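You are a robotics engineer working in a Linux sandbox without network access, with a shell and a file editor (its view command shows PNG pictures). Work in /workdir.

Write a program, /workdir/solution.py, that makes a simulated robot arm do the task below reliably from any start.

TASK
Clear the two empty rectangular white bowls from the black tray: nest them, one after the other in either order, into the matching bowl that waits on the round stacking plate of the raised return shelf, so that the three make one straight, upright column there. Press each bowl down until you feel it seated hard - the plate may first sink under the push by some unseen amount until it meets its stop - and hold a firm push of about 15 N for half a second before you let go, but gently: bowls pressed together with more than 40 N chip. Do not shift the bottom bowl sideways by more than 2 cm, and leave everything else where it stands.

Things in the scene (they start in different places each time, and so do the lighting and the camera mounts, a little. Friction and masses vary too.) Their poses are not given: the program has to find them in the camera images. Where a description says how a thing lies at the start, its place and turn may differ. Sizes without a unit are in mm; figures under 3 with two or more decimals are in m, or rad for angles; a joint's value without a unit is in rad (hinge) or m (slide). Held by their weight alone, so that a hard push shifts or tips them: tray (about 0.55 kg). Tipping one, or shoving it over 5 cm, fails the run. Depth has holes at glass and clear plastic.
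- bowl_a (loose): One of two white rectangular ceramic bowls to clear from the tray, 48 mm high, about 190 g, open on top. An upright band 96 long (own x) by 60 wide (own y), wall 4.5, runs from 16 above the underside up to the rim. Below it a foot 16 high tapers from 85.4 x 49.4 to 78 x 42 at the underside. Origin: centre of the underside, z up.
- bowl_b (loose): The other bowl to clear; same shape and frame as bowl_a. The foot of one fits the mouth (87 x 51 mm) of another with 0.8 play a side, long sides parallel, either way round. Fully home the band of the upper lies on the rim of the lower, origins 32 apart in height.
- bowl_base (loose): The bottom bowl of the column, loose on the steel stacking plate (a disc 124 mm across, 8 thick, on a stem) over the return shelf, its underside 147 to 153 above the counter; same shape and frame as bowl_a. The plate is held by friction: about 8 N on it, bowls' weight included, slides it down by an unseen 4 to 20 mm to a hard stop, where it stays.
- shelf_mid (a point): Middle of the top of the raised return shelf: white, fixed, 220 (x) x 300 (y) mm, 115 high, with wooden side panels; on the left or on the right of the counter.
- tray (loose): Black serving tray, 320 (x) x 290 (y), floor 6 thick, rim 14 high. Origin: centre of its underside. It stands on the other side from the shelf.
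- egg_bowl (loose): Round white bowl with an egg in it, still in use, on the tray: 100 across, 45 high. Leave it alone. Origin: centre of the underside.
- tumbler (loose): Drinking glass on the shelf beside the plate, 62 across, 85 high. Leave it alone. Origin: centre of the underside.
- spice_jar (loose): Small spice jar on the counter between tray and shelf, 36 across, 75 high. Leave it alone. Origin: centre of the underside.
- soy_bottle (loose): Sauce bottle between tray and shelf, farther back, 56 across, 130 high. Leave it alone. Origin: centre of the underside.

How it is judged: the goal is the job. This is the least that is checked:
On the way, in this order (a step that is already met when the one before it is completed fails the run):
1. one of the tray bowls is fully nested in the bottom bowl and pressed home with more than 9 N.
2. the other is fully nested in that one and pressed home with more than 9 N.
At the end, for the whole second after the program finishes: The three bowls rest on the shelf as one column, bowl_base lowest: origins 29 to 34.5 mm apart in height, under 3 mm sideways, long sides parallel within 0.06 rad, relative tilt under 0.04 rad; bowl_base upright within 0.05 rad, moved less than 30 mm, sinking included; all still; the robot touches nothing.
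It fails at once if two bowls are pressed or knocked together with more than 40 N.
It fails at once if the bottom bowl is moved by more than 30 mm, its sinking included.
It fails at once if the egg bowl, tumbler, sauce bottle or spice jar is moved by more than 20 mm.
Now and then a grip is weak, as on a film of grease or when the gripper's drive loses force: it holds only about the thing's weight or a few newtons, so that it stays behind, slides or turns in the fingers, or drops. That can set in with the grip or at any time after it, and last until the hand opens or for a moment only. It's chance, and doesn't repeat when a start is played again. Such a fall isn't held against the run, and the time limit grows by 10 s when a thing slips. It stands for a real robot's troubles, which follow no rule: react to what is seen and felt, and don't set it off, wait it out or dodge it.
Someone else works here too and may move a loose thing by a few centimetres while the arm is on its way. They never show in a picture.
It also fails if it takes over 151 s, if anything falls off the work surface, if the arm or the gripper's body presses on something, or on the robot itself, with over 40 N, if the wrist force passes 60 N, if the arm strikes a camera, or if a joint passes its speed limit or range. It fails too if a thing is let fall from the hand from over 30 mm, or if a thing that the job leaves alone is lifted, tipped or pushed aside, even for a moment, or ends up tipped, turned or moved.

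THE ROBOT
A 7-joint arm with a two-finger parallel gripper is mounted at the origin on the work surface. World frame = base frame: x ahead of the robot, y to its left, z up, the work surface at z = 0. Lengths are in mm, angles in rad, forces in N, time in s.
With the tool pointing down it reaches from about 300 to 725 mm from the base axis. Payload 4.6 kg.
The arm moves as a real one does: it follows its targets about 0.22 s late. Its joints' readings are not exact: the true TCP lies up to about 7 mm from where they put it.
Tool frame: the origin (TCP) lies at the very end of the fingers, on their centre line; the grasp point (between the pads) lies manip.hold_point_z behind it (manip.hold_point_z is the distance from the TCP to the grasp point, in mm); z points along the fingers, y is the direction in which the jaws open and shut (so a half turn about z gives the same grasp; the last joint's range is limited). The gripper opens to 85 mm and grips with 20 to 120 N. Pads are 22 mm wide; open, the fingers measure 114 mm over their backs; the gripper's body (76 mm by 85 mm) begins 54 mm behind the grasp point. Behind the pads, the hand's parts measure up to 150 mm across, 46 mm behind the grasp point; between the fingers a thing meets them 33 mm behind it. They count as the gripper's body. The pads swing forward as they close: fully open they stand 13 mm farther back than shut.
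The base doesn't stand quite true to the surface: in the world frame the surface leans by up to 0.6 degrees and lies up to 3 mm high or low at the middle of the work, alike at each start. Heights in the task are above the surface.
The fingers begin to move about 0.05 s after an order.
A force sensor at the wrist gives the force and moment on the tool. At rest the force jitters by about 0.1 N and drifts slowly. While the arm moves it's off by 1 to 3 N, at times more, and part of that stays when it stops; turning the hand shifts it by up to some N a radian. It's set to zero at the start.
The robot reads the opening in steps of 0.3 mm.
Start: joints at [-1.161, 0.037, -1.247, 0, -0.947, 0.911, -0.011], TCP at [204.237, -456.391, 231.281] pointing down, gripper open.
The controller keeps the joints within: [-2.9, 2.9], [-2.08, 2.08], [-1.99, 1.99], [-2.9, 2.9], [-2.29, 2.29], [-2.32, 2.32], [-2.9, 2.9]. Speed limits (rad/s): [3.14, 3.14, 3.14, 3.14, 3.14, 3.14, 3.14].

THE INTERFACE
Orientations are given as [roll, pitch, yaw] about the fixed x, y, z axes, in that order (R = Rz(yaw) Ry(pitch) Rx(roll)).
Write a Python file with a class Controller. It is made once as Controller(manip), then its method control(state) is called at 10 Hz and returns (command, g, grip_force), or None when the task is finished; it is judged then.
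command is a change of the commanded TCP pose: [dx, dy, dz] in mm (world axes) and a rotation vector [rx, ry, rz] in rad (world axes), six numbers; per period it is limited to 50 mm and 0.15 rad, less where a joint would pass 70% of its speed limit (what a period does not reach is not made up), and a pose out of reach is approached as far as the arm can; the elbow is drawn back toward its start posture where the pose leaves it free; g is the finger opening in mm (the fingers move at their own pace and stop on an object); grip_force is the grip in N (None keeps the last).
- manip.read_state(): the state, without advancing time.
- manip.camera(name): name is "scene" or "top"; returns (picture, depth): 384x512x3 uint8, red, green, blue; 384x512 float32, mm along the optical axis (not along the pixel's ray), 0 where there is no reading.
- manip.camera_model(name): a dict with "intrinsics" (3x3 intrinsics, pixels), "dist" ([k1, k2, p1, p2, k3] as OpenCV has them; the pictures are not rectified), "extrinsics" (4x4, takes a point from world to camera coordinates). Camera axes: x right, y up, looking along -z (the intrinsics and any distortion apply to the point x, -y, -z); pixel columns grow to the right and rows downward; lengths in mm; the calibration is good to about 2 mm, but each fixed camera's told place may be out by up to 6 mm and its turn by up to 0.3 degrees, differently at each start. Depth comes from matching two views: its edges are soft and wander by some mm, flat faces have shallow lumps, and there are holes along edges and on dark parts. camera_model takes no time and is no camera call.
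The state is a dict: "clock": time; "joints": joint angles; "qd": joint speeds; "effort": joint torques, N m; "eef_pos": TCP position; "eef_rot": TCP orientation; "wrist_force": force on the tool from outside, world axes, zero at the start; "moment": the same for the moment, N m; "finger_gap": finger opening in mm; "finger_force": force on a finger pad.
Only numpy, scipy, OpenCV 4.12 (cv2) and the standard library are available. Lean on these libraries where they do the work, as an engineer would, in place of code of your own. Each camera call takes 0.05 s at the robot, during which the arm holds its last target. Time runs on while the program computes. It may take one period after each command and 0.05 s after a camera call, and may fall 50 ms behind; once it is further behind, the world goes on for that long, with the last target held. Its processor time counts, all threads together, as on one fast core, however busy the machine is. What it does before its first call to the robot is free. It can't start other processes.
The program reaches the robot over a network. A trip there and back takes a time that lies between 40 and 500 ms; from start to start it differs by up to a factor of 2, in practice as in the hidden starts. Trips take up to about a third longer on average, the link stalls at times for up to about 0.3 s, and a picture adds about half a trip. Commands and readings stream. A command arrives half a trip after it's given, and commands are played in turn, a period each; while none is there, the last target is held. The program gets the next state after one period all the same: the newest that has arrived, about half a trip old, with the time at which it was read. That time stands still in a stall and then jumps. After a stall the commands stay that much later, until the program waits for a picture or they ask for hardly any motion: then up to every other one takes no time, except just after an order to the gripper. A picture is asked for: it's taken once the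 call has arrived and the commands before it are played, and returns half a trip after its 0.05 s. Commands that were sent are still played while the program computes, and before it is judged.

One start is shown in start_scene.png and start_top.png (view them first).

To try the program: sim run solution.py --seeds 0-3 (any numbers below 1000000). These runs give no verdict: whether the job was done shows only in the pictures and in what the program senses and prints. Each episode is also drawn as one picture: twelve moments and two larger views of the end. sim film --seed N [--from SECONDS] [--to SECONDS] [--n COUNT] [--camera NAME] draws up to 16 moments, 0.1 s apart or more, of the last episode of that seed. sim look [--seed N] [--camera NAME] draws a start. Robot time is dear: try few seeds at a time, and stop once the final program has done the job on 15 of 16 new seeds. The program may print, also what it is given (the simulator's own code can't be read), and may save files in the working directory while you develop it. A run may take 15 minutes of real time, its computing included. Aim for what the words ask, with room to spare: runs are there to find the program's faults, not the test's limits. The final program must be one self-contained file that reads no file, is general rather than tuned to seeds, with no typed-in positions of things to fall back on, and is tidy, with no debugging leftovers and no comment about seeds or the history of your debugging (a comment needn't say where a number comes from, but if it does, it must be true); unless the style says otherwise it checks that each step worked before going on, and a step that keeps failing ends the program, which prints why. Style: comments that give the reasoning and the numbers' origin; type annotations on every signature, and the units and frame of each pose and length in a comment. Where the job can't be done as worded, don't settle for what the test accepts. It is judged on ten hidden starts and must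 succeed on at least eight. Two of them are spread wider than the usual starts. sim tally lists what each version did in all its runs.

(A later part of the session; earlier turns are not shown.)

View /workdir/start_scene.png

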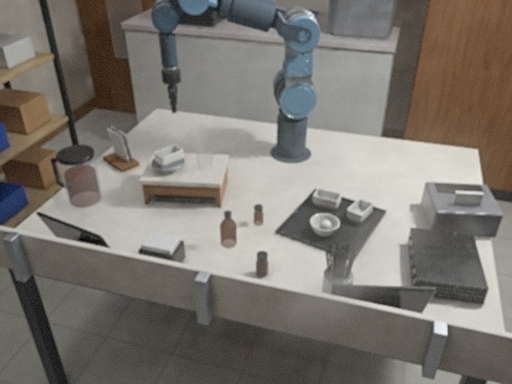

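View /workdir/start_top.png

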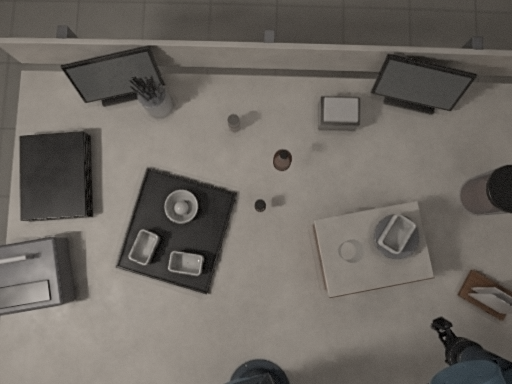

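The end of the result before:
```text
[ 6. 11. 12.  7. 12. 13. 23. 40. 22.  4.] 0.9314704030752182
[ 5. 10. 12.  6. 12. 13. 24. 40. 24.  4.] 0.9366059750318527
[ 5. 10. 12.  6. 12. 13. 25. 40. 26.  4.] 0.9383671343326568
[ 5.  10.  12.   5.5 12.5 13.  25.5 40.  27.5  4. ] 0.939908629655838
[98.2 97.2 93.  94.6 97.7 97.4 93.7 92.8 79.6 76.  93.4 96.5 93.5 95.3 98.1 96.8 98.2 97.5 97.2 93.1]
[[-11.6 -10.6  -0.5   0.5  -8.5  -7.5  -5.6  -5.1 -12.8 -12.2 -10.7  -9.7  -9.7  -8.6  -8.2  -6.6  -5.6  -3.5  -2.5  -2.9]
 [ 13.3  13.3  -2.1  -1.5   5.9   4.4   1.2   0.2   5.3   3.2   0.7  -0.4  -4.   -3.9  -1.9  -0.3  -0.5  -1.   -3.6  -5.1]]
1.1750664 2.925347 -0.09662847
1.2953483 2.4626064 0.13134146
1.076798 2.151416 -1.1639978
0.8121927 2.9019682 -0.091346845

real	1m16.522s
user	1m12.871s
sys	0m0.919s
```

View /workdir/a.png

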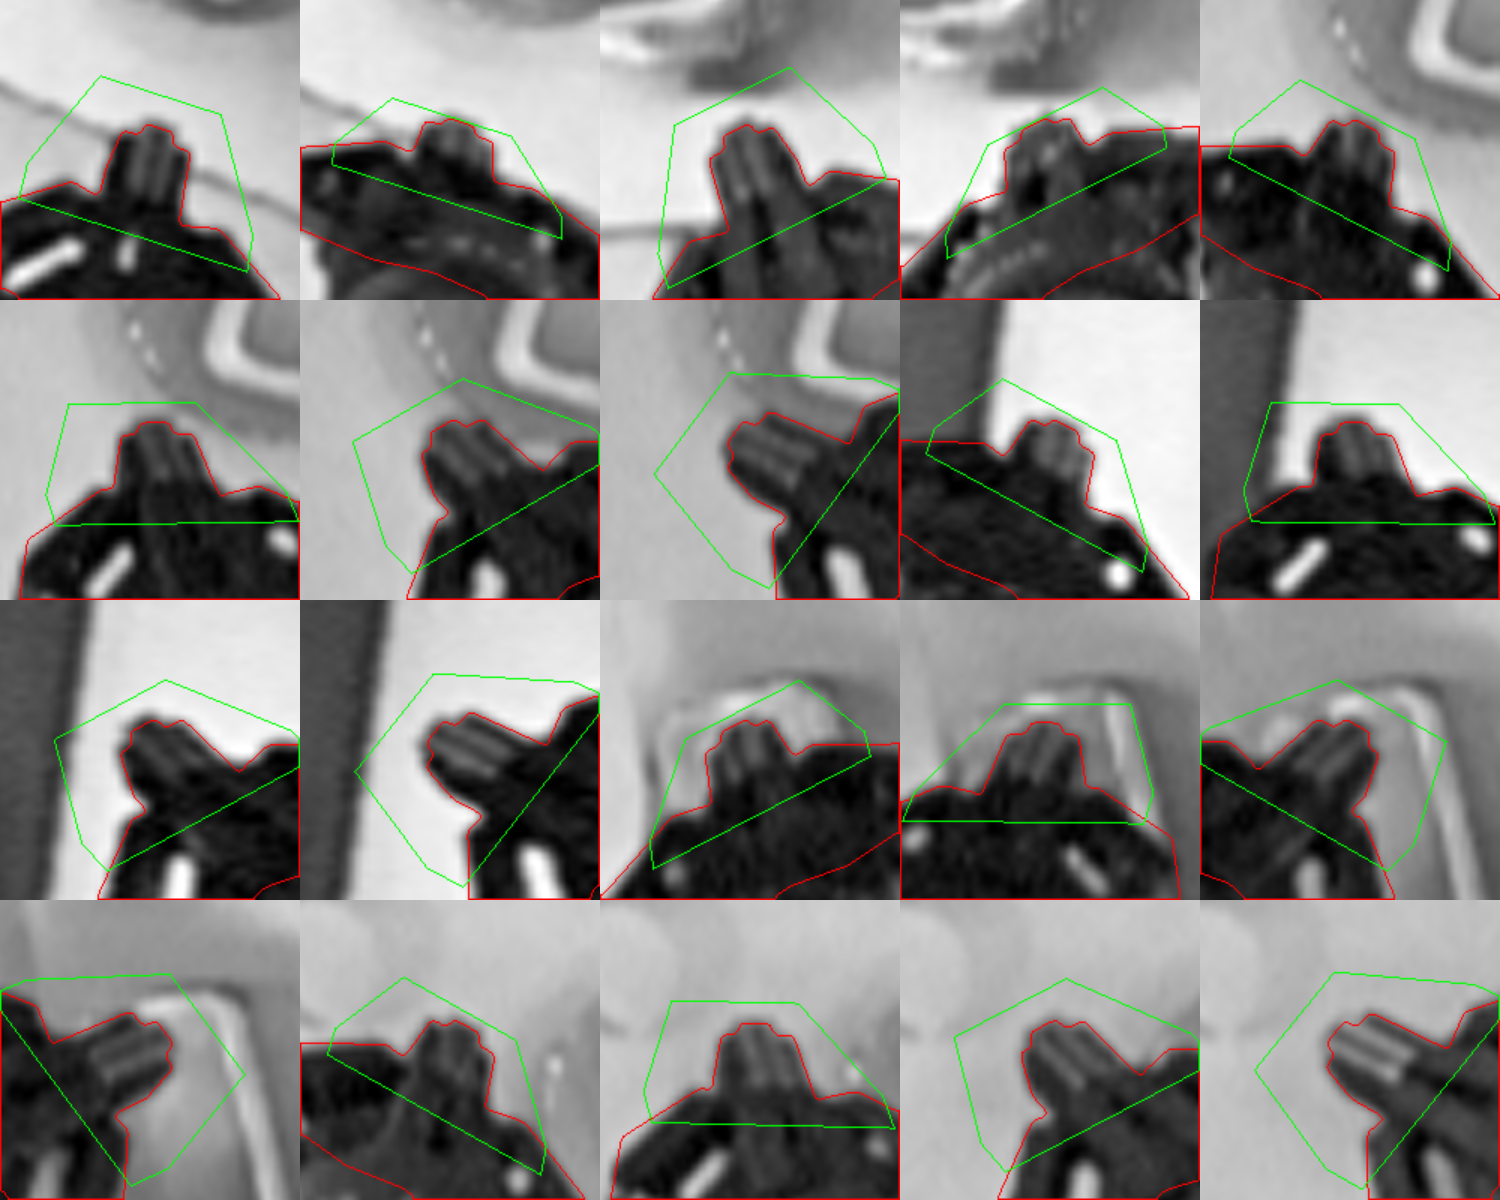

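```bash
cd /workdir; cat > solution.py <<'E'
"""Nest the two rectangular bowls from the tray into the bowl on the stacking plate.

The foot of a bowl finds the mouth below only within 4.5 mm a side ((87 - 78) / 2), while
the top camera and the arm may disagree by 20 mm. So the program
  1. finds the bowls in the top camera: roughly by depth, finely by the rim in the picture;
  2. shows the fingertips to that camera near the shelf and near the tray, which measures
     the disagreement at both places;
  3. carries a bowl over, feels its way in (a foot that lands on the rim shows in the wrist
     moment which way to go) and presses it home;
  4. looks again, and counts the bowl only if the column grew by what the hand felt.
After a slip, a drop or a bowl that was moved, it backs off, looks and goes on from there.

Units: mm, rad, N, s. Frames:
  world  the robot's base frame as the joint readings give it; the counter is at z = 0.
  seen   the world frame as the top camera's told pose gives it; seen x, y = world x, y
         plus the locally measured offset.
  tool   origin at the TCP, z along the fingers, y along the jaws' travel.
  bowl   origin at the centre of the rim, x along the long side, z up.
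"""
from __future__ import annotations

from collections import deque
from dataclasses import dataclass, replace
from typing import Any, Generator

import cv2
import numpy as np
from scipy import linalg, ndimage, optimize, special
from scipy.spatial.transform import Rotation

Array = np.ndarray
Steps = Generator[Array, None, Any]  # yields one motion command per period

# ---- The things, from the task's description (mm) ----
LENGTH, WIDTH, HEIGHT, WALL, FOOT = 96.0, 60.0, 48.0, 4.5, 16.0
PITCH = HEIGHT - FOOT        # rise of the column per nested bowl
SOLE = np.array([39.0, 21.0])  # half length and half width of a bowl's underside
CORNER = 10.0                # outer corner radius, fitted to pictures
TRAY_FLOOR, SHELF_TOP, PLATE_TOP = 6.0, 115.0, 150.0  # world z; the plate's is good to 3
SINK_MIN, SINK_MAX = 4.0, 20.0

# ---- The hand (mm, N) ----
PERIOD = 0.1                 # s
OPEN, CLOSED = 76.0, 40.0    # orders to the jaws: 8 clear of each wall / well inside the walls
FINGER = np.array([11.0, 14.5])  # a finger's half width (22 / 2) and thickness ((114 - 85) / 2)
TIP_SETBACK = 10.0           # tips behind the TCP at OPEN, on the arc that gives 13 at 85
# TCP below the rim. Gripping, the tips stand about 5 back, so they cover 19 of the band's
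# 32 and stay 13 clear of the rim of the bowl below.
GRASP_DEPTH = 24.0
HANG = HEIGHT - GRASP_DEPTH  # underside of a held bowl below the TCP
GRIP = 40.0                  # half of this held a 35 N push in a trial
SENSOR_TO_TCP = 186.0        # measured from the moments of known loads

# ---- Motion (mm, mm/s, rad/s) ----
TRAVEL_Z = 295.0             # world z; a held bowl then clears two bowls on the plate by 38
REACH = (300.0, 725.0)
FAST, CARRY, NEAR = 500.0, 400.0, 120.0  # peak speeds: empty, loaded, close to things
TURN = 1.2                   # peak turning speed, under the limit of 0.15 rad a period

# ---- Touch (N, mm) ----
TOUCH = 3.0                  # over the sensor's drift, under the 5 N at which the plate gave way
PUSH, PUSH_BAND = 15.0, 2.0
# The arm is a spring between its target and the contact. A force is reported about 0.75 s
# after the order that caused it, too late to stop on, so the force is bounded beforehand:
# the target never leads the last reading by more than PEAK / stiffness.
PEAK = 23.0
STIFFNESS = 20.0             # N/mm, measured pressing down at a reach of 560

# ---- The height map (seen frame, mm): covers the arm's reach in front of it ----
CELL = 3.0
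MAP_ORIGIN = np.array([180.0, -630.0])
MAP_SHAPE = (200, 420)


class Retry(Exception):
    """A step went wrong in a way that a fresh look may mend."""


class GiveUp(Exception):
    """The job cannot be finished."""


@dataclass
class Bowl:
    """An upright bowl as the top camera shows it."""
    xy: Array     # centre of the rim, seen frame, mm
    yaw: float    # direction of the long side, rad
    rim: float    # world z of the rim, mm
    level: float  # its inner floor above the counter by depth, mm; good for differences


@dataclass
class Pose:
    """A pose of the TCP."""
    xyz: Array         # world frame, mm
    yaw: float         # turn of tool x about world z, rad, within a quarter turn of the azimuth
    lean: float = 0.0  # tilt of the hand toward the base, in the arm's own plane, rad

    def rotation(self) -> Array:
        """The matrix that takes tool axes to world axes."""
        heading = azimuth(self.xyz)
        turn = Rotation.from_euler("ZYZ", [heading, -self.lean, self.yaw - heading])
        return turn.as_matrix() @ np.diag([1.0, -1.0, -1.0])

    def at_height(self, z: float) -> Pose:
        """The same pose at world z (mm)."""
        return replace(self, xyz=np.r_[self.xyz[:2], z])


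def azimuth(point: Array) -> float:
    """Bearing (rad) of a world point from the base axis."""
    return float(np.arctan2(point[1], point[0]))


def turn2d(angle: float) -> Array:
    """Planar rotation matrix for an angle in rad."""
    return np.array([[np.cos(angle), -np.sin(angle)], [np.sin(angle), np.cos(angle)]])


def square_grid(steps: Array) -> Array:
    """All pairs of the given steps, shape (n, n, 2), the first coordinate along the rows."""
    return np.stack(np.meshgrid(steps, steps, indexing="ij"), -1)


def with_z(xy: Array, z: float) -> Array:
    """Planar points (..., 2) put at height z, all in mm."""
    return np.concatenate([xy, np.full(xy.shape[:-1] + (1,), z)], -1)


def outline_distance(xy: Array) -> Array:
    """Signed distance (mm, outside positive) of bowl-frame points from the band's outline."""
    q = np.abs(xy) - [LENGTH / 2 - CORNER, WIDTH / 2 - CORNER]
    return np.linalg.norm(np.maximum(q, 0), axis=-1) + np.minimum(q.max(-1), 0) - CORNER


# ======================================== Seeing ========================================

class Camera:
    """A fixed camera as its told model describes it. Points are in mm, pixels (column, row)."""

    def __init__(self, model: dict[str, Array]) -> None:
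        self.matrix, self.dist = model["intrinsics"], model["dist"]
        pose = np.diag([1.0, -1.0, -1.0]) @ model["extrinsics"][:3]  # to OpenCV's axes
        self.rot, self.trans = pose[:, :3].copy(), pose[:, 3].copy()
        self.centre = -self.rot.T @ self.trans
        self.pixel_rays = self.rays(np.stack(np.meshgrid(np.arange(512.0), np.arange(384.0)), -1))

    def rays(self, pixels: Array) -> Array:
        """Directions through pixels, in world axes, of unit length along the optical axis."""
        flat = cv2.undistortPoints(pixels.reshape(-1, 1, 2), self.matrix, self.dist)
        return with_z(flat.reshape(pixels.shape), 1.0) @ self.rot

    def project(self, points: Array) -> Array:
        """Pixels of points (..., 3)."""
        pixels, _ = cv2.projectPoints(points.reshape(-1, 1, 3), cv2.Rodrigues(self.rot)[0],
                                      self.trans, self.matrix, self.dist)
        return pixels.reshape(points.shape[:-1] + (2,))

    def hit(self, rays: Array, z: float) -> Array:
        """x, y at which rays meet the level plane at height z."""
        return self.centre[:2] + rays[..., :2] * (z - self.centre[2]) / rays[..., 2:]


def grey_of(picture: Array) -> Array:
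    """Brightness of a colour picture; everything of interest is white, grey or black."""
    return picture.mean(2).astype(np.float32)


class TopView:
    """One picture from the top camera, and the bowls in it. All in the seen frame, mm."""

    def __init__(self, camera: Camera, picture: Array, depth: Array) -> None:
        self.camera, self.grey = camera, grey_of(picture)
        self.heights, self.known = self._height_map(depth)

    def _height_map(self, depth: Array) -> tuple[Array, Array]:
        """Heights above the counter on the map's grid, and where they rest on readings."""
        points = self.camera.centre + self.camera.pixel_rays[depth > 0] * depth[depth > 0, None]
        cells = np.rint((points[:, :2] - MAP_ORIGIN) / CELL).astype(int)
        # Whatever is above the travel height is the arm.
        keep = (cells >= 0).all(1) & (cells < MAP_SHAPE).all(1) & (points[:, 2] < TRAVEL_Z)
        points, cells = points[keep], cells[keep]
        # Depth is off by several mm as a whole, so heights count from the counter it shows.
        design, z = with_z(points[:, :2], 1.0), points[:, 2]
        plane = np.array([0.0, 0.0, np.median(z[np.abs(z) < 25])])
        for tolerance in (15, 8, 6):
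            flat = np.flatnonzero(np.abs(design @ plane - z) < tolerance)[::5]
            plane = np.linalg.lstsq(design[flat], z[flat], rcond=None)[0]
        heights = np.full(MAP_SHAPE, -np.inf, np.float32)
        np.maximum.at(heights, tuple(cells.T), (z - design @ plane).astype(np.float32))
        gap, nearest = ndimage.distance_transform_edt(np.isinf(heights), return_indices=True)
        return heights[tuple(nearest)], gap < 2.5

    def _sample(self, grid: Array, xy: Array) -> Array:
        """Values of a map at points (..., 2)."""
        cells = np.moveaxis((xy - MAP_ORIGIN) / CELL, -1, 0)
        return ndimage.map_coordinates(grid, cells, order=0, mode="nearest")

    def _candidates(self) -> list[tuple[Array, float]]:
        """Places and turns at which four walls stand over both the floor and the outside."""
        grid = square_grid(np.arange(-23, 24) * CELL)
        angles = np.arange(18) * np.pi / 18

        def mean_over(region: Array) -> Array:
            return cv2.filter2D(self.heights, -1, (region / region.sum()).astype(np.float32))

        scores = []
        for angle in angles:
            local = grid @ turn2d(angle)
            x, y, distance = local[..., 0], local[..., 1], outline_distance(local)
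            # Depth smears a wall over about 15 mm; the three regions keep clear of that.
            wall, outside = np.abs(distance + 3) < 3.5, np.abs(distance - 11) < 3
            floor = mean_over(distance < -16)
            ends, flanks = np.abs(y) < 26, np.abs(x) < 40
            relief = np.array([
                mean_over(wall & side) - np.maximum(floor, mean_over(outside & side))
                for side in (ends & (x > 0), ends & (x < 0), flanks & (y > 0), flanks & (y < 0))])
            weakest = relief.min(0)
            scores.append((weakest + np.minimum(relief.mean(0), weakest + 10)) / 2)
        best, turns = np.max(scores, 0), np.argmax(scores, 0)
        # Bowls scored 11 to 20 in trials.
        peaks = np.argwhere((best == ndimage.maximum_filter(best, 15)) & (best > 5))
        peaks = sorted(peaks, key=lambda cell: -best[tuple(cell)])
        return [(MAP_ORIGIN + CELL * cell, angles[turns[tuple(cell)]]) for cell in peaks]

    def bowls(self) -> list[Bowl]:
        """The upright rectangular bowls, roughly placed; `refine` places one finely."""
        grid = square_grid(np.arange(-66.0, 67.0, CELL))
        distance = outline_distance(grid)
        found: list[Bowl] = []
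        for xy, yaw in self._candidates():
            points = grid @ turn2d(yaw).T + xy
            heights = self._sample(self.heights, points)
            if self._sample(self.known, points[distance < 0]).mean() < 0.75:
                continue  # the edge of the arm's shadow
            if any(np.linalg.norm(xy - other.xy) < WIDTH - 5 for other in found):
                continue
            level = float(heights[distance < -14].mean())
            if np.percentile(heights[np.abs(distance + 3) < 3.5], 15) < level + 4:
                continue  # not a closed wall, such as the gap between two bowls
            around = self.camera.project(with_z(points[np.abs(distance - 14) < 3], TRAY_FLOOR))
            ground = np.median(ndimage.map_coordinates(self.grey, around.T[::-1], order=0))
            if level > SHELF_TOP + 20:
                underside = level - 6  # depth puts the inner floor about 6 over the underside
            elif level > SHELF_TOP - 20:
                underside = SHELF_TOP
            else:  # depth is too lumpy to tell the tray's floor from the counter; shade does
                underside = TRAY_FLOOR if ground < 0.6 * np.median(self.grey) else 0.0
            bowl, score = self._find_ridge(Bowl(xy, yaw, underside + HEIGHT, level))
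            if score > 0.35:  # bowls scored 0.48 (in glare) to 0.94 in trials
                found.append(bowl)
        return found

    def _find_ridge(self, bowl: Bowl) -> tuple[Bowl, float]:
        """Search around a bowl for the rim's bright line; the score is 1 if it is all there."""
        half = 76
        plan = with_z(bowl.xy + square_grid(np.arange(-half, half + 1.0)), bowl.rim)
        patch = cv2.remap(np.log(self.grey + 5), self.camera.project(plan).astype(np.float32),
                          None, cv2.INTER_LINEAR)  # the rim's plane, at 1 mm a pixel
        x, y = (LENGTH - WALL) / 2, (WIDTH - WALL) / 2
        line = np.array([(t, s * y, 0, s) for s in (-1, 1) for t in np.linspace(-36, 36, 9)]
                        + [(s * x, t, s, 0) for s in (-1, 1) for t in np.linspace(-18, 18, 5)])
        shifts = square_grid(np.arange(-11.0, 12.0)).reshape(-1, 1, 2)
        best = (bowl, -1.0)
        for yaw in bowl.yaw + np.linspace(-0.25, 0.25, 21):
            inner, rim, outer = (
                cv2.remap(patch, ((line[:, :2] + step * line[:, 2:]) @ turn2d(yaw).T + shifts
                                  + half)[..., ::-1].astype(np.float32), None, cv2.INTER_LINEAR)
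                for step in (-WALL, 0.0, WALL))
            # Saturating at about 12 % contrast keeps one glint from outvoting the rest.
            scores = (np.tanh((rim - inner) / 0.12) + np.tanh((rim - outer) / 0.12)).mean(1) / 2
            if scores.max() > best[1]:
                best = (replace(bowl, xy=bowl.xy + shifts[scores.argmax(), 0], yaw=yaw),
                        float(scores.max()))
        return best

    def refine(self, bowl: Bowl, rim: float) -> Bowl:
        """Place a bowl whose rim is at world z `rim` (mm) to a fraction of a pixel.

        The pixels near the rim are explained as four blurred regions: inside, rim, the
        outer wall that faces the camera, and background. Light and shadow are unknown, so
        each region's brightness is solved for at 16 knots around the bowl.
        """
        camera, knots = self.camera, 16
        xy = camera.hit(np.r_[bowl.xy, bowl.rim] - camera.centre, rim)
        column, row = camera.project(np.r_[xy, rim]).astype(int)
        window = np.s_[max(row - 36, 0):row + 37, max(column - 36, 0):column + 37]
        rays, grey = camera.pixel_rays[window].reshape(-1, 3), self.grey[window].ravel()
        # Blur of 0.7 px and the sharpening halo below were fitted to pictures.
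        blur = 0.7 * (camera.centre[2] - rim) / camera.matrix[0, 0]

        def step(distance: Array) -> Array:
            return 1.5 * special.ndtr(-distance / blur) - 0.5 * special.ndtr(-distance / blur / 2)

        def geometry(change: Array, rays: Array) -> tuple[Array, Array, Array]:
            """Bowl-frame points at the rim, their distance to it and to the band's silhouette."""
            cuts = [(camera.hit(rays, rim - down) - xy - change[:2])
                    @ turn2d(bowl.yaw + change[2] / 50) for down in (0, PITCH / 2, PITCH)]
            distances = outline_distance(np.array(cuts))
            return cuts[0], distances[0], distances.min(0)

        local, to_rim, to_band = geometry(np.zeros(3), rays)
        near = (to_rim > -WALL - 5.5) & (to_band < 5.5)
        rays, grey, local = rays[near], grey[near], local[near]
        phase = np.arctan2(local[:, 1] / WIDTH, local[:, 0] / LENGTH) / (2 * np.pi) * knots
        apart = (phase[:, None] - np.arange(knots) + knots / 2) % knots - knots / 2
        hats = np.maximum(0, 1 - np.abs(apart))
        # The rim faces up all round, so its brightness is held much smoother than the rest.
        difference = np.eye(knots) - np.roll(np.eye(knots), 1, 1)
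        smooth = linalg.block_diag(*(weight * difference for weight in (0.1, 3.0, 0.3, 0.1)))
        prior = smooth.T @ smooth + 1e-6 * np.eye(4 * knots)

        def misfit(change: Array, weights: Array) -> Array:
            _, to_rim, to_band = geometry(change, rays)
            inside, top, band = step(to_rim + WALL), step(to_rim), step(to_band)
            basis = np.hstack([hats * (region * weights)[:, None]
                               for region in (inside, top - inside, band - top, 1 - band)])
            shades = np.linalg.solve(basis.T @ basis + prior, basis.T @ (grey * weights))
            return np.r_[basis @ shades - grey * weights, smooth @ shades]

        change, weights = np.zeros(3), np.ones(len(grey))
        for _ in range(2):  # the second pass plays down glints and shadow edges
            fit = optimize.least_squares(misfit, change, args=(weights,), method="lm",
                                         xtol=1e-3, ftol=1e-4)
            change, error = fit.x, fit.fun[:len(grey)] / weights
            weights = 1 / np.hypot(1, error / (3 * np.median(np.abs(error))))
        return Bowl(xy + change[:2], bowl.yaw + change[2] / 50, rim, bowl.level)

    def finger_room(self, bowl: Bowl, along: float) -> float:
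        """Free room (mm, up to 12) around the open fingers, set `along` mm in bowl x."""
        local = square_grid(np.arange(-75.0, 76.0, CELL)).reshape(-1, 2)
        heights = self._sample(self.heights, local @ turn2d(bowl.yaw).T + bowl.xy)
        # Depth shows a thin wall at about half its height, and up to 9 mm too wide.
        others = local[(heights > bowl.rim - 30) & (outline_distance(local) > 11)]
        beyond = np.abs(others - [along, 0.0]) - FINGER - [0.0, OPEN / 2]
        return float(np.min(beyond.max(1), initial=12.0))

    def showing_pose(self, target: Array, z: float) -> Pose:
        """A pose at world z, near `target` (x, y), that shows the dark fingers on a light ground.

        Pointing down, the hand is hidden by the wrist. It leans toward the base, as that
        leaves the joints, and so their errors, closest to what they are at work.
        """
        spots = target + square_grid(np.arange(-260.0, 261.0, 10.0)).reshape(-1, 2)
        reach = np.linalg.norm(spots, axis=1)
        spots = spots[(reach > 545) & (reach < 720)]  # closer in, the lean folds the elbow shut
        darkest = ndimage.minimum_filter(cv2.blur(self.grey, (3, 3)), 25)
        pixels = self.camera.project(with_z(spots, z))
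        light = ndimage.map_coordinates(darkest, pixels.T[::-1], order=0) / np.median(self.grey)
        cost = np.linalg.norm(spots - target, axis=1) + 1000 * np.maximum(0, 0.75 - light)
        xyz = np.r_[spots[cost.argmin()], z]
        sight = self.camera.centre - xyz
        slant = np.arctan2(-sight[:2] @ xyz[:2] / np.linalg.norm(xyz[:2]), sight[2])
        return Pose(xyz, azimuth(xyz), 0.5 + slant)  # 0.5 rad off the line of sight


def prism(half_width: float, profile: list[tuple[float, float]]) -> Array:
    """Corners (tool frame, mm) of a y-z profile drawn out both ways along x."""
    return np.array([(x, y, z) for x in (-half_width, half_width) for y, z in profile], float)


# The end of the shut hand as convex pieces, fitted to pictures: pads, fingers, two links.
HAND = [prism(11, [(5, 0), (-5, 0), (5, -60), (-5, -60)]),
        prism(10, [(12, -5.5), (-12, -5.5), (12.5, -70), (-12.5, -70)]),
        *(prism(13, [(s * 25.5, -40), (s * 55.5, -67.5), (s * 20, -75), (0, -70), (s * 13.5, -44)])
          for s in (-1, 1))]
HAND_WINDOW = prism(0, [(s * y, z) for s in (-1, 1) for y, z in ((22, 34), (40, -25), (40, -46))])


def locate_hand(camera: Camera, grey: Array, tcp: Array, rotation: Array) -> tuple[Array, float]:
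    """Offset (seen less world x, y; mm) of the shut hand at world `tcp`, and the match (0..1)."""
    zoom, half, search = 5, 20, 13  # in pixels of about 2.5 mm: searches 32 mm each way
    centre = camera.project(tcp)
    patch = cv2.getRectSubPix(grey, (2 * (half + search),) * 2, tuple(centre))
    light = np.percentile(patch[search:-search, search:-search], 85)
    patch = cv2.resize(patch, None, fx=zoom, fy=zoom, interpolation=cv2.INTER_CUBIC)
    patch = np.clip(patch, 0.4 * light, 0.8 * light)  # flattens glints and soft shadows

    def drawn(pieces: list[Array]) -> Array:
        canvas = np.zeros((2 * half * zoom,) * 2, np.uint8)
        for piece in pieces:
            corners = (camera.project(piece @ rotation.T + tcp) - centre + half) * zoom - 0.5
            cv2.fillConvexPoly(canvas, cv2.convexHull(np.rint(16 * corners).astype(np.int32)),
                               255, cv2.LINE_AA, 4)
        return canvas.astype(np.float32) / 255

    template = cv2.GaussianBlur(1 - drawn(HAND), None, 0.45 * zoom)
    match = cv2.matchTemplate(patch, template, cv2.TM_CCOEFF_NORMED, mask=drawn([HAND_WINDOW]))
    _, score, _, place = cv2.minMaxLoc(np.where(np.abs(match) <= 1, match, 0))
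    pixel = centre + np.array(place) / zoom - search
    return camera.hit(camera.rays(pixel), tcp[2]) - tcp[:2], score


def likeness(camera: Camera, before: Array, now: Array, bowl: Bowl) -> float:
    """How alike (-1..1) a bowl's front looks in two grey pictures from the scene camera."""
    centre = tuple(camera.project(np.r_[bowl.xy, bowl.rim - HEIGHT / 2]))
    patches = []
    for grey in (before, now):
        shade = np.log(cv2.getRectSubPix(grey, (41, 31), centre) + 10)
        # Only fine detail is compared, as the arm casts soft shadows.
        detail = cv2.GaussianBlur(shade, None, 0.7) - cv2.GaussianBlur(shade, None, 2.0)
        patches.append(detail[10:24, 8:33].ravel())
    return float(np.corrcoef(*patches)[0, 1])


# ======================================== Moving ========================================

class Arm:
    """The arm's target pose, its jaws and its sense of touch."""

    def __init__(self, state: dict[str, Any]) -> None:
        self.state = state
        self.pose = Pose(np.array(state["eef_pos"]), float(state["eef_rot"][2]))
        self.rotation = self.read_rotation()  # the orientation commanded so far
        self.jaws = 0.0                       # ordered opening, mm
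        self.holding = False
        self.wrenches: deque[Array] = deque(maxlen=4)  # latest forces (N), moments (N mm)
        self.zero = np.zeros(6)
        self.sag = 0.0                        # z read less z commanded when free, mm

    def update(self, state: dict[str, Any]) -> None:
        """Take in a new reading."""
        self.state = state
        self.wrenches.append(np.r_[state["wrist_force"], 1000 * np.asarray(state["moment"])])

    def read_rotation(self) -> Array:
        """Tool-to-world matrix by the last reading."""
        return Rotation.from_euler("xyz", self.state["eef_rot"]).as_matrix()

    @property
    def z(self) -> float:
        """World z (mm) of the TCP by the last reading."""
        return float(self.state["eef_pos"][2] - self.sag)

    @property
    def push(self) -> float:
        """Latest upward force on the tool since it was zeroed, N."""
        return float(self.wrenches[-1][2] - self.zero[2])

    @property
    def wrench(self) -> Array:
        """Averaged force (N) and moment (N mm) since the tool was zeroed, world axes."""
        return np.mean(self.wrenches, 0) - self.zero

    def step(self, pose: Pose) -> Steps:
        """Command a pose for one period. The jaws close further if the bowl has gone."""
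        if self.holding and self.state["finger_gap"] < WIDTH - 6:
            self.holding = False
            raise Retry("the bowl slipped out of the fingers")
        rotation = pose.rotation()
        command = np.r_[pose.xyz - self.pose.xyz,
                        Rotation.from_matrix(rotation @ self.rotation.T).as_rotvec()]
        self.pose, self.rotation = pose, rotation
        yield command

    def wait(self, seconds: float) -> Steps:
        """Hold the target."""
        for _ in range(round(seconds / PERIOD)):
            yield from self.step(self.pose)

    def move(self, *poses: Pose, speed: float) -> Steps:
        """Go through poses at a peak speed in mm/s, on arcs about the base axis.

        Each leg begins in the last quarter of the one before, which rounds the corners.
        """
        nodes = np.array([(np.hypot(*p.xyz[:2]), azimuth(p.xyz), p.xyz[2], p.yaw, p.lean)
                          for p in (self.pose, *poses)])
        legs = np.diff(nodes, axis=0)
        lengths = np.linalg.norm(np.c_[legs[:, 0], legs[:, 1] * nodes[1:, 0], legs[:, 2]], axis=1)
        turns = np.maximum(np.linalg.norm(legs[:, 3:], axis=1), np.abs(legs[:, 1]))
        # A smoothstep peaks at 1.5 times its mean speed; 1 m/s^2 is gentle on a weak grip.
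        times = np.max([1.5 * lengths / speed, 1.5 * turns / TURN,
                        np.sqrt(6 * lengths / 1000)], 0) + 0.01
        overlaps = 0.25 * np.minimum(times[:-1], times[1:])
        starts = np.r_[0, np.cumsum(times[:-1] - overlaps)]
        for tick in range(1, int(np.ceil((starts[-1] + times[-1]) / PERIOD)) + 1):
            done = np.clip((tick * PERIOD - starts) / times, 0, 1)
            reach, heading, z, yaw, lean = nodes[0] + (done ** 2 * (3 - 2 * done)) @ legs
            yield from self.step(Pose(np.r_[turn2d(heading)[:, 0] * reach, z], yaw, lean))

    def travel(self, goal: Pose) -> Steps:
        """Go up, across at the travel height, and down to `goal`."""
        yield from self.move(self.pose.at_height(TRAVEL_Z), goal.at_height(TRAVEL_Z), goal,
                             speed=CARRY if self.holding else FAST)

    def resync(self) -> None:
        """At rest, adopt the reading as the target: motion cut off at a limit is not made up."""
        self.pose = replace(self.pose, xyz=np.array(self.state["eef_pos"]))
        self.rotation = self.read_rotation()

    def arrived(self) -> bool:
        """Whether the reading is at the target (a free arm rests within 0.4 mm) and still."""
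        return bool(np.linalg.norm(self.state["eef_pos"] - self.pose.xyz) < 0.8
                    and np.abs(self.state["qd"]).max() < 0.01)

    def ready_to_touch(self, pose: Pose) -> Steps:
        """Come to rest at `pose`, in free space, and zero the force there."""
        for _ in range(2):
            force = self.wrench[2]
            yield from self.move(pose, speed=NEAR)
            for _ in range(20):
                yield from self.wait(PERIOD)
                if self.push > force + TOUCH + 1:
                    yield from self.move(pose.at_height(self.z + 5), speed=NEAR)
                    raise Retry("met something above the expected height")
                if self.arrived():
                    yield from self.wait(0.4)
                    self.zero = np.mean(self.wrenches, 0)
                    self.sag = self.state["eef_pos"][2] - self.pose.xyz[2]
                    return
            self.resync()
        raise Retry("the arm did not reach its pose")

    @property
    def stiffness(self) -> float:
        """Vertical stiffness (N/mm): the joints give way with the square of the reach."""
        return STIFFNESS * (560 / float(np.hypot(*self.pose.xyz[:2]))) ** 2

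    def creep(self, lead: float) -> Steps:
        """Go down for one period, at most 6 mm/s and `lead` mm ahead of the last reading."""
        yield from self.step(self.pose.at_height(max(self.pose.xyz[2] - 0.6, self.z - lead)))

    def feel_down(self, floor: float, lead: float) -> Steps:
        """Creep down to a touch (returns True) or to world z `floor` in mm (False)."""
        for _ in range(400):
            if self.push > TOUCH or self.z < floor:
                return self.push > TOUCH
            yield from self.creep(lead)
        raise Retry("the arm does not go down")

    def press(self, give: float) -> Steps:
        """Press on from a touch and hold PUSH; False if it gives way by over `give` mm."""
        floor = self.z - give
        for _ in range(6):
            # 10 N is clear of the 8 N at which the plate slides, so this ends at its stop.
            if self.push < 10:
                for _ in range(400):
                    if self.push > 10 or self.z < floor:
                        break
                    yield from self.creep(PEAK / self.stiffness)
                if self.z < floor:
                    return False
                target = self.z - (PUSH - self.push / 3) / self.stiffness
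            else:
                target = self.pose.xyz[2] - (PUSH - self.push) / self.stiffness
            yield from self.step(self.pose.at_height(target))
            yield from self.wait(1.0)  # the answer to that order is in by then
            since = self.state["clock"]
            while abs(self.push - PUSH) < PUSH_BAND:
                if self.state["clock"] - since >= 0.6:
                    return True
                yield from self.wait(PERIOD)
        return False

    def grip(self) -> Steps:
        """Close on a bowl and check that the jaws stopped at its width."""
        self.jaws = CLOSED
        for _ in range(25):
            yield from self.wait(PERIOD)
            if self.state["finger_gap"] < WIDTH + 3:
                break
        yield from self.wait(0.3)
        if abs(self.state["finger_gap"] - WIDTH) > 4:
            raise Retry(f"the jaws stopped at {self.state['finger_gap']:.0f} mm")
        self.holding = True

    def release(self) -> Steps:
        """Take any load off, open, and wait until the jaws are clear."""
        self.holding = False
        if self.push > TOUCH and abs(self.z - self.pose.xyz[2]) < 5:
            yield from self.step(self.pose.at_height(self.z))
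            yield from self.wait(0.2)
        self.jaws = OPEN
        for _ in range(25):
            if self.state["finger_gap"] > OPEN - 6:
                return
            yield from self.wait(PERIOD)
        raise GiveUp("the jaws do not open")


# ======================================== The job ========================================

@dataclass
class Placed:
    """What the hand felt of a bowl it let go in the column."""
    xy: Array      # where it held the bowl's centre, world frame, mm
    rim: float     # world z of the bowl's rim, mm
    pressed: bool  # whether the full push was reached and held


class Controller:
    """Runs the job as a generator that yields one command per period."""

    def __init__(self, manip: Any) -> None:
        self.manip = manip
        self.top_camera = Camera(manip.camera_model("top"))
        self.scene_camera = Camera(manip.camera_model("scene"))
        self.arm = Arm(manip.read_state())
        self.view: TopView              # the last survey
        self.scene: Array               # the scene camera's grey picture at that survey
        self.column: Bowl               # the uppermost bowl known to be home
        self.sites: list[tuple[Array, Array]] = []  # seen x, y and the offset there, mm
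        self.stacked = 0
        self.sunk = False               # whether the plate has been pushed down at all
        self.false_alarms: list[Array] = []  # seen x, y of bowls wrongly taken as moved
        self.job = self.run()

    def control(self, state: dict[str, Any]) -> tuple[Array, float, float] | None:
        """One period: the motion command, the jaws' opening (mm) and the grip (N)."""
        self.arm.update(state)
        try:
            return next(self.job), self.arm.jaws, GRIP
        except GiveUp as reason:
            self.say(f"giving up: {reason}")
        except StopIteration:
            self.say("done: three bowls stand in one column")
        return None

    def say(self, message: str) -> None:
        """Print a line with the robot's time."""
        print(f"{self.arm.state['clock']:6.1f} s  {message}")

    # ---- Looking ----

    def picture(self, name: str) -> Steps:
        """Let the arm come to rest (it lags by 0.22 s); returns a picture and its depth."""
        yield from self.arm.wait(0.4)
        images = self.manip.camera(name)
        self.arm.update(self.manip.read_state())
        if not self.arm.arrived() and np.abs(self.arm.state["qd"]).max() < 0.02:
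            self.arm.resync()
        return images

    def survey(self, side: float) -> Steps:
        """Swing the arm out of both cameras' way, to the left (+1) or right (-1); returns bowls."""
        heading = 1.15 * side  # the start posture's bearing and reach, which hide nothing
        yield from self.arm.travel(Pose(np.r_[500 * turn2d(heading)[:, 0], TRAVEL_Z], heading))
        self.view = TopView(self.top_camera, *(yield from self.picture("top")))
        self.scene = grey_of(self.manip.camera("scene")[0])
        return self.view.bowls()

    def calibrate(self, target: Array, z: float) -> Steps:
        """Measure the top camera's offset near `target` (seen x, y), the TCP at world z (mm)."""
        self.arm.jaws = 0.0
        for higher in (0.0, 25.0, 50.0):  # another height brings another background
            yield from self.arm.travel(self.view.showing_pose(target, z + higher))
            picture, _ = yield from self.picture("top")
            offset, score = locate_hand(self.top_camera, grey_of(picture),
                                        np.array(self.arm.state["eef_pos"]),
                                        self.arm.read_rotation())
            self.say(f"camera offset {offset.round(1)} mm, match {score:.2f}")
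            if score > 0.88:  # on a light ground the match was 0.93 to 0.98 in trials
                self.sites.append((target, offset))
                return
        raise GiveUp("the fingers cannot be made out in the top camera")

    def nearest_site(self, xy: Array) -> tuple[Array, Array]:
        """The calibrated place closest to seen x, y, and the offset there (mm)."""
        return min(self.sites, key=lambda site: np.linalg.norm(site[0] - xy))

    def pose_over(self, bowl: Bowl, along: float, z: float) -> Pose:
        """The hand at world z over a bowl, jaws across it, `along` mm out in tool x."""
        xy = bowl.xy - self.nearest_site(bowl.xy)[1]
        heading = azimuth(xy)
        yaw = heading + (bowl.yaw - heading + np.pi / 2) % np.pi - np.pi / 2
        return Pose(np.r_[xy + along * turn2d(yaw)[:, 0], z], yaw)

    def still_there(self, bowl: Bowl) -> Steps:
        """Whether a bowl is where it was surveyed. From above, the arm now hides it."""
        picture, _ = yield from self.picture("scene")
        alike = likeness(self.scene_camera, self.scene, grey_of(picture), bowl)
        # A second alarm for the same place is the arm's shadow: a survey has been made since.
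        if alike > 0.75 or any(np.linalg.norm(bowl.xy - xy) < 4 for xy in self.false_alarms):
            return True
        self.false_alarms.append(bowl.xy)
        self.say("a bowl seems to have been moved; looking again")
        return False

    def top_of_column(self, bowls: list[Bowl]) -> Bowl:
        """The bowl that shows on the plate, which is 124 mm across."""
        on_plate = [bowl for bowl in bowls if bowl.level > SHELF_TOP + 12
                    and np.linalg.norm(bowl.xy - self.column.xy) < 62]
        if not on_plate:
            raise Retry("no upright bowl shows on the plate")
        return max(on_plate, key=lambda bowl: bowl.level)

    # ---- Handling ----

    def choose(self, bowls: list[Bowl]) -> tuple[Bowl, float]:
        """The loose bowl with most room for the fingers, and where in tool x (mm) to grip it."""
        options = []
        for rough in bowls:
            if REACH[0] < np.linalg.norm(rough.xy) < REACH[1]:
                bowl = self.view.refine(rough, rough.rim)
                bowl.yaw = self.pose_over(bowl, 0.0, 0.0).yaw  # so that bowl x is tool x
                for along in (0.0, -8.0, 8.0, -16.0, 16.0):
                    room = self.view.finger_room(bowl, along)
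                    # Off the middle, a weak grip lets the bowl turn: only for want of room.
                    options.append((min(room, 4.0) + 0.01 * room - 0.15 * abs(along), bowl, along))
        if not options:
            raise Retry("no loose bowl stands upright within reach")
        _, bowl, along = max(options, key=lambda option: option[0])
        return bowl, along

    def pick(self, bowl: Bowl, along: float) -> Steps:
        """Grip a bowl across its band, `along` mm out in tool x."""
        arm = self.arm
        if np.linalg.norm(self.nearest_site(bowl.xy)[0] - bowl.xy) > 220:
            yield from self.calibrate(bowl.xy, TRAVEL_Z - 40)
        arm.jaws = OPEN
        grasp = self.pose_over(bowl, along, bowl.rim - GRASP_DEPTH)
        yield from arm.travel(grasp.at_height(bowl.rim + 50))
        if not (yield from self.still_there(bowl)):
            raise Retry("not gripping blindly")
        # The tips creep past the height of the rims, where they could land on one. Here only
        # the wrist's 60 N is at stake, so the lead may be longer.
        tips_at_rim = bowl.rim - TIP_SETBACK
        yield from arm.ready_to_touch(grasp.at_height(tips_at_rim + 5))
        if (yield from arm.feel_down(tips_at_rim - 3, 1.6 * PEAK / arm.stiffness)):
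            raise Retry("a finger landed on something")
        yield from arm.move(grasp, speed=NEAR)
        yield from arm.wait(0.2)
        yield from arm.grip()

    def way_in(self, along: float) -> Array:
        """From the wrench of a foot that is caught, the shift (world x, y; mm) that frees it."""
        force, moment = np.split(self.arm.wrench, 2)
        sideways = np.linalg.norm(force[:2])
        if sideways > 0.5 * force[2]:  # on the taper, which pushes toward the middle
            return 2.5 * force[:2] / sideways
        # On the rim: the foot bears with the edge that overhangs the mouth. Solve
        # moment = lever x force for the lever's x, y, its depth being that of the underside.
        lever = (np.array([-moment[1], moment[0]]) - (SENSOR_TO_TCP + HANG) * force[:2]) / force[2]
        axes = turn2d(self.arm.pose.yaw)
        edge = (lever @ axes + [along, 0.0]) / SOLE  # +-1 at the underside's edges
        overhang = np.abs(edge) > min(0.7, 0.8 * np.abs(edge).max())
        # The overhang is at least 4.5 mm, so this step cannot overshoot.
        return axes @ (-4.5 * np.sign(edge) * overhang)

    def insert(self, along: float, doubt: float) -> Steps:
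        """Feel the held bowl into the column, whose height is good to `doubt` mm.

        Returns whether it went in.
        """
        arm, column = self.arm, self.column
        pose = self.pose_over(column, along, column.rim + HANG + doubt)
        for _ in range(6):
            yield from arm.ready_to_touch(pose)
            seat = column.rim + HANG - FOOT
            # A plate that has not sunk yet gives way for at least SINK_MIN, which allows haste.
            lead = PEAK / arm.stiffness + (0.0 if self.sunk else SINK_MIN / 2)
            if not (yield from arm.feel_down(seat - FOOT - doubt, lead)):
                return False
            self.sunk, touched = True, arm.z
            force = arm.wrenches[-1][:3] - arm.zero[:3]
            if touched - seat < FOOT / 2 + 1 and np.linalg.norm(force[:2]) < 0.6 * force[2]:
                return True
            yield from arm.step(arm.pose.at_height(touched - 8.0 / arm.stiffness))
            yield from arm.wait(1.2)
            shift = self.way_in(along)
            self.say(f"foot caught {touched - seat:.1f} mm above its seat; moving {shift.round(1)}")
            column.rim -= touched - arm.z
            column.level -= touched - arm.z
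            yield from arm.move(arm.pose.at_height(arm.z + 2), speed=NEAR)
            pose = replace(arm.pose, xyz=arm.pose.xyz + np.r_[shift, 0.0])
        return False

    def carry_over(self, along: float) -> Steps:
        """Bring the held bowl over the column, and see that the column has stayed put."""
        for _ in range(3):
            # High enough for a bowl that has slid down in the fingers to clear the rim.
            yield from self.arm.travel(
                self.pose_over(self.column, along, self.column.rim + HANG + 40))
            if (yield from self.still_there(self.column)):
                return
            bowls = yield from self.survey(np.sign(self.column.xy[1]))
            self.column = self.view.refine(self.top_of_column(bowls), self.column.rim)
        raise GiveUp("the column does not stay put")

    def press_home(self, along: float) -> Steps:
        """Press the held bowl, which touches its seat, home; returns what was felt."""
        arm, touched = self.arm, self.arm.z
        # More give than the plate has left means that the fingers slide down the bowl.
        pressed = yield from arm.press(SINK_MAX + 3 if self.stacked == 0 else 6.0)
        self.say(f"gave way by {touched - arm.z:.1f} mm, push {arm.push:.1f} N")
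        self.column.level -= touched - arm.z
        self.column.rim -= touched - arm.z
        xy = arm.state["eef_pos"][:2] - along * turn2d(arm.pose.yaw)[:, 0]
        return Placed(xy, arm.z + GRASP_DEPTH, pressed)

    def stack_loose(self, bowls: list[Bowl]) -> Steps:
        """Take one of the loose bowls to the column; returns what was felt, if it went in."""
        bowl, along = self.choose(bowls)
        yield from self.pick(bowl, along)
        yield from self.carry_over(along)
        # The plate's height is told to 3 mm and the arm adds its own error; later it is felt.
        if (yield from self.insert(along, 4.0 if self.stacked else 7.0)):
            return (yield from self.press_home(along))
        return None

    def stack_again(self, top: Bowl, nested: bool) -> Steps:
        """Grip a bowl that lies on the column and press it home; returns what was felt."""
        arm = self.arm
        yield from self.pick(top, 0.0)
        self.column.rim, self.column.level = top.rim - PITCH, top.level - PITCH
        if nested:
            self.column.xy = top.xy
            yield from arm.ready_to_touch(arm.pose.at_height(top.rim - GRASP_DEPTH + 2.5))
            went_in = yield from arm.feel_down(arm.z - FOOT, PEAK / arm.stiffness)
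        else:
            yield from arm.move(arm.pose.at_height(arm.z + FOOT + 7), speed=NEAR)
            went_in = yield from self.insert(0.0, 7.0)
        if not went_in:
            return None
        self.column.rim = arm.z + GRASP_DEPTH - PITCH
        self.column.level = top.level - top.rim + self.column.rim
        return (yield from self.press_home(0.0))

    def review(self, bowls: list[Bowl], placed: Placed | None) -> Bowl | None:
        """Bring the column up to date; returns a bowl that lies on it but is not pressed home."""
        top = self.top_of_column(bowls)
        rise = top.level - self.column.level
        # A push through sliding fingers is felt only once their tips land on the bowl below,
        # after 13 mm. The bowl then stands that much higher than the hand felt it.
        if placed and placed.pressed and abs(rise - PITCH) < 6.5:
            self.column = self.view.refine(top, placed.rim)
            self.stacked += 1
            self.say(f"bowl {self.stacked} is home")
            # The jaws centre a bowl across, so what is left there is the camera's offset.
            # Lengthwise it may as well be how the bowl sat in the hand: half is taken.
            _, offset = self.nearest_site(top.xy)
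            axes = turn2d(self.column.yaw)
            offset += axes @ ((self.column.xy - offset - placed.xy) @ axes * [0.5, 1.0])
            return None
        if rise > 7:  # a bowl adds at least PITCH - SINK_MAX = 12 mm
            self.say("the top bowl is not known to be pressed home")
            return self.view.refine(top, self.column.rim + rise)
        self.column = self.view.refine(top, self.column.rim)
        return None

    def run(self) -> Steps:
        """The whole job."""
        arm = self.arm
        self.view = TopView(self.top_camera, *self.manip.camera("top"))
        bowls = sorted(self.view.bowls(), key=lambda bowl: bowl.level)
        if not bowls or bowls[-1].level < SHELF_TOP + 20:
            raise GiveUp("no bowl shows on the stacking plate")
        self.column = self.view.refine(bowls[-1], PLATE_TOP + HEIGHT)
        self.scene = grey_of(self.manip.camera("scene")[0])
        yield from self.calibrate(self.column.xy, self.column.rim + 55)
        if len(bowls) > 1:  # 170 mm clears the sauce bottle, the tallest thing near the tray
            yield from self.calibrate(np.mean([bowl.xy for bowl in bowls[:-1]], 0), 170.0)

        placed, failures, side = None, 0, 0.0
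        while self.stacked < 2:
            stacked = self.stacked
            try:
                unpressed = None
                if side:
                    bowls = yield from self.survey(side)
                    unpressed = self.review(bowls, placed)
                nested, placed = placed is not None, None
                if self.stacked == 2:
                    return
                if unpressed:
                    placed = yield from self.stack_again(unpressed, nested)
                else:
                    placed = yield from self.stack_loose(
                        [bowl for bowl in bowls if bowl.level < SHELF_TOP + 20
                         and np.linalg.norm(bowl.xy - self.column.xy) > WIDTH])
            except Retry as reason:
                self.say(str(reason))
            yield from arm.release()
            failures = 0 if self.stacked > stacked else failures + 1
            if failures > 5:
                raise GiveUp("five tries in a row did not get a bowl home")
            # Look from the side the hand is on, or from the other if it has not moved since.
            side = np.sign(arm.pose.xyz[1]) * (-1 if abs(azimuth(arm.pose.xyz)) > 1.14 else 1)
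E
cat > dev_tail.py <<'E'

# ---------------- development wrapper ----------------
import pickle, time
np.set_printoptions(precision=2,suppress=True,linewidth=160)
_Base=Controller; _lk=likeness
def likeness(*a):
    v=_lk(*a); print('      likeness %.2f'%v); return v
_b=TopView.bowls
def _bowls(s):
    r=_b(s); print('      bowls',[(b.xy.round(),round(float(b.yaw),2),round(b.rim),round(b.level,1)) for b in r]); return r
TopView.bowls=_bowls
class _M:
    def __init__(s,m): s.m=m; s.pics=[]
    def __getattr__(s,k): return getattr(s.m,k)
    def camera(s,n):
        r=s.m.camera(n); s.pics.append((n,r,s.m.read_state())); return r
class Controller(_Base):
    def __init__(s,m):
        s.log=[]; s.ev=[]; super().__init__(_M(m))
    def control(s,st):
        r=super().control(st); s.log.append((s.arm.pose.xyz.copy(),s.arm.zero.copy(),s.arm.jaws,st))
        if r is None or (st['clock']>150 and not hasattr(s,'dumped')):
            s.dumped=1; n='/workdir/data/r_%d.pkl'%(time.time()*1000); print('      ',n)
            pickle.dump(dict(log=s.log,ev=s.ev,pics=s.manip.pics,top=s.manip.camera_model('top'),scene=s.manip.camera_model('scene')),open(n,'wb'))
        return r
    def choose(s,b):
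        r=super().choose(b); print('      choose',r[0].xy,round(r[0].yaw,2),r[1],'room',s.view.finger_room(*r)); s.last=r; return r
    def press_home(s,al):
        e=s.arm.z-(s.column.rim+HANG-FOOT); r=yield from super().press_home(al); a=s.arm
        print('      touch above seat %.1f  r %.0f k %.1f model %.1f'%(e,np.hypot(*a.pose.xyz[:2]),a.push/(a.z-a.pose.xyz[2]),a.stiffness),a.wrench); return r
    def review(s,b,p):
        c=replace(s.column); off=s.nearest_site(c.xy)[1].copy(); t=s.top_of_column(b); r=super().review(b,p)
        if p:
            n=r or s.column; ax=turn2d(s.pose_over(n,0,0).yaw)
            print('      rise-32 %.1f'%(t.level-c.level-32),'resid',(n.xy-off-p.xy)@ax,'column moved',(n.xy-c.xy)@ax,'dyaw %.3f'%((n.yaw-c.yaw+1.57)%np.pi-1.57))
            s.ev.append(dict(res=n.xy-off-p.xy,col=n,old=c,off=off,src=s.last,placed=p,n=s.stacked,sites=[(a.copy(),b.copy()) for a,b in s.sites]))
            s.ev[-1]={k:(v.__dict__ if hasattr(v,'__dict__') else v) for k,v in s.ev[-1].items()}; s.ev[-1]['src']=(s.last[0].__dict__,s.last[1])
        return r
E
cat > mk.sh <<'E'
cat solution.py dev_tail.py > dev.py
E
sh mk.sh; cat > t0.py <<'E'
import solution as S, pickle,glob,time,numpy as np
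np.set_printoptions(precision=2,suppress=True,linewidth=160)
for f in sorted(glob.glob('data/g_*'))+sorted(glob.glob('data/e_*'))[-3:-1]:
    d=pickle.load(open(f,'rb')); cam=S.Camera(d['top_m'] if 'top_m' in d else d['top'])
    t=time.time(); v=S.TopView(cam,*(d['top'][0] if 'top_m' in d else d['pics'][0][1])); B=v.bowls(); print(f,time.time()-t)
    for b in B:
        r=v.refine(b,b.rim); print('  ',r,[round(v.finger_room(r,a)) for a in (-16,0,16)],v.showing_pose(r.xy,253 if r.rim>100 else 170))
E
OMP_NUM_THREADS=1 python3 t0.py
```

```text
data/g_1799214776219.pkl 1.687988042831421
   Bowl(xy=array([ 390.4 , -234.65]), yaw=np.float64(2.170618600556944), rim=54.0, level=11.405721664428711) [12, 12, 12] Pose(xyz=array([ 440.4 , -324.65,  170.  ]), yaw=-0.6352467663463933, lean=np.float64(0.660710800438526))
   Bowl(xy=array([511.23, 279.91]), yaw=np.float64(2.6964707526774285), rim=199.11611938476562, level=157.11611938476562) [2, -10, -7] Pose(xyz=array([531.23, 299.91, 253.  ]), yaw=0.5139513649967671, lean=np.float64(0.7104820629775132))
   Bowl(xy=array([ 505.85, -129.42]), yaw=np.float64(0.05552296244923467), rim=54.0, level=13.976767539978027) [12, 12, 12] Pose(xyz=array([ 625.85, -129.42,  170.  ]), yaw=-0.20391128888732948, lean=np.float64(0.6778497138140096))
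data/g_1799214776338.pkl 1.6122212409973145
   Bowl(xy=array([497.17, 252.51]), yaw=np.float64(2.310309144028479), rim=54.0, level=16.697175979614258) [12, 12, 12] Pose(xyz=array([537.17, 112.51, 170.  ]), yaw=0.20645605424730062, lean=np.float64(0.6191648840428248))
   Bowl(xy=array([ 635.69, -220.09]), yaw=np.float64(2.5010642769285947), rim=197.34872436523438, level=155.34872436523438) [12, 12, 12] Pose(xyz=array([ 635.69, -220.09,  253.  ]), yaw=-0.3333066722031558, lean=np.float64(0.7418841798206577))
   Bowl(xy=array([498.59, 392.07]), yaw=np.float64(2.346322134410876), rim=54.0, level=12.67505931854248) [-10, -10, -7] Pose(xyz=array([438.59, 452.07, 170.  ]), yaw=0.800524917670672, lean=np.float64(0.7697560204081819))
data/g_1799214780878.pkl 1.5969517230987549
   Bowl(xy=array([ 495.68, -400.53]), yaw=np.float64(0.3809817354003182), rim=202.11668395996094, level=160.11668395996094) [-10, 4, 12] Pose(xyz=array([ 575.68, -400.53,  253.  ]), yaw=-0.6078702647716401, lean=np.float64(0.7878885762363432))
   Bowl(xy=array([363.71, 368.11]), yaw=np.float64(2.614362987418122), rim=54.0, level=12.233705520629883) [-8, -8, -9] Pose(xyz=array([363.71, 438.11, 170.  ]), yaw=0.8779198255191752, lean=np.float64(0.7289957703821116))
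   Bowl(xy=array([366.02, 241.61]), yaw=np.float64(1.4548027482085268), rim=54.0, level=15.91673755645752) [12, 12, 12] Pose(xyz=array([366.02, 441.61, 170.  ]), yaw=0.8787191336953925, lean=np.float64(0.7323390704601221))
data/g_1799214788769.pkl 1.1464650630950928
   Bowl(xy=array([599.01, 320.03]), yaw=np.float64(0.11402175991939316), rim=198.64076232910156, level=156.64076232910156) [8, -8, -10] Pose(xyz=array([579.01, 360.03, 253.  ]), yaw=0.5563022784673237, lean=np.float64(0.7638713876468612))
   Bowl(xy=array([ 511.32, -357.85]), yaw=np.float64(1.533309398698522), rim=54.0, level=15.099308013916016) [12, 12, 12] Pose(xyz=array([ 391.32, -477.85,  170.  ]), yaw=-0.8846260478163639, lean=np.float64(0.7837953991077069))
   Bowl(xy=array([ 406.78, -376.41]), yaw=np.float64(1.66426085663429), rim=54.0, level=13.611116409301758) [10, 10, 10] Pose(xyz=array([ 346.78, -446.41,  170.  ]), yaw=-0.9103540584058357, lean=np.float64(0.7514409711489438))
data/e_1799216503232.pkl 1.2145349979400635
   Bowl(xy=array([ 585.09, -359.6 ]), yaw=np.float64(2.834828011829943), rim=197.7261199951172, level=155.7261199951172) [8, -8, -10] Pose(xyz=array([ 485.09, -339.6 ,  253.  ]), yaw=-0.6107802810338078, lean=np.float64(0.7187735675082867))
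   Bowl(xy=array([480.25, 325.79]), yaw=np.float64(0.16171793077272167), rim=54.0, level=12.57682991027832) [12, 1, -10] Pose(xyz=array([600.25, 325.79, 170.  ]), yaw=0.4972611768904126, lean=np.float64(0.7448572399639996))
   Bowl(xy=array([374.35, 378.84]), yaw=np.float64(0.7226507564698282), rim=48.0, level=13.488929748535156) [-10, -10, -10] Pose(xyz=array([374.35, 448.84, 170.  ]), yaw=0.8756449257306068, lean=np.float64(0.7428806504209304))
data/e_1799216517091.pkl 1.5564639568328857
   Bowl(xy=array([489.13, 284.97]), yaw=np.float64(0.26770648047895385), rim=199.8158416748047, level=157.8158416748047) [12, 12, 12] Pose(xyz=array([499.13, 294.97, 253.  ]), yaw=0.5337565214628488, lean=np.float64(0.6975363814017932))
   Bowl(xy=array([ 476.84, -228.  ]), yaw=np.float64(-0.03822528066726961), rim=54.0, level=13.045035362243652) [12, 12, 12] Pose(xyz=array([ 456.84, -298.  ,  170.  ]), yaw=-0.5779906375733301, lean=np.float64(0.6554824003127094))
   Bowl(xy=array([ 496.93, -106.  ]), yaw=np.float64(1.7043043969842104), rim=54.0, level=11.845008850097656) [12, 12, -3] Pose(xyz=array([556.93,  24.  , 170.  ]), yaw=0.04306582480051653, lean=np.float64(0.6188220579680095))
```

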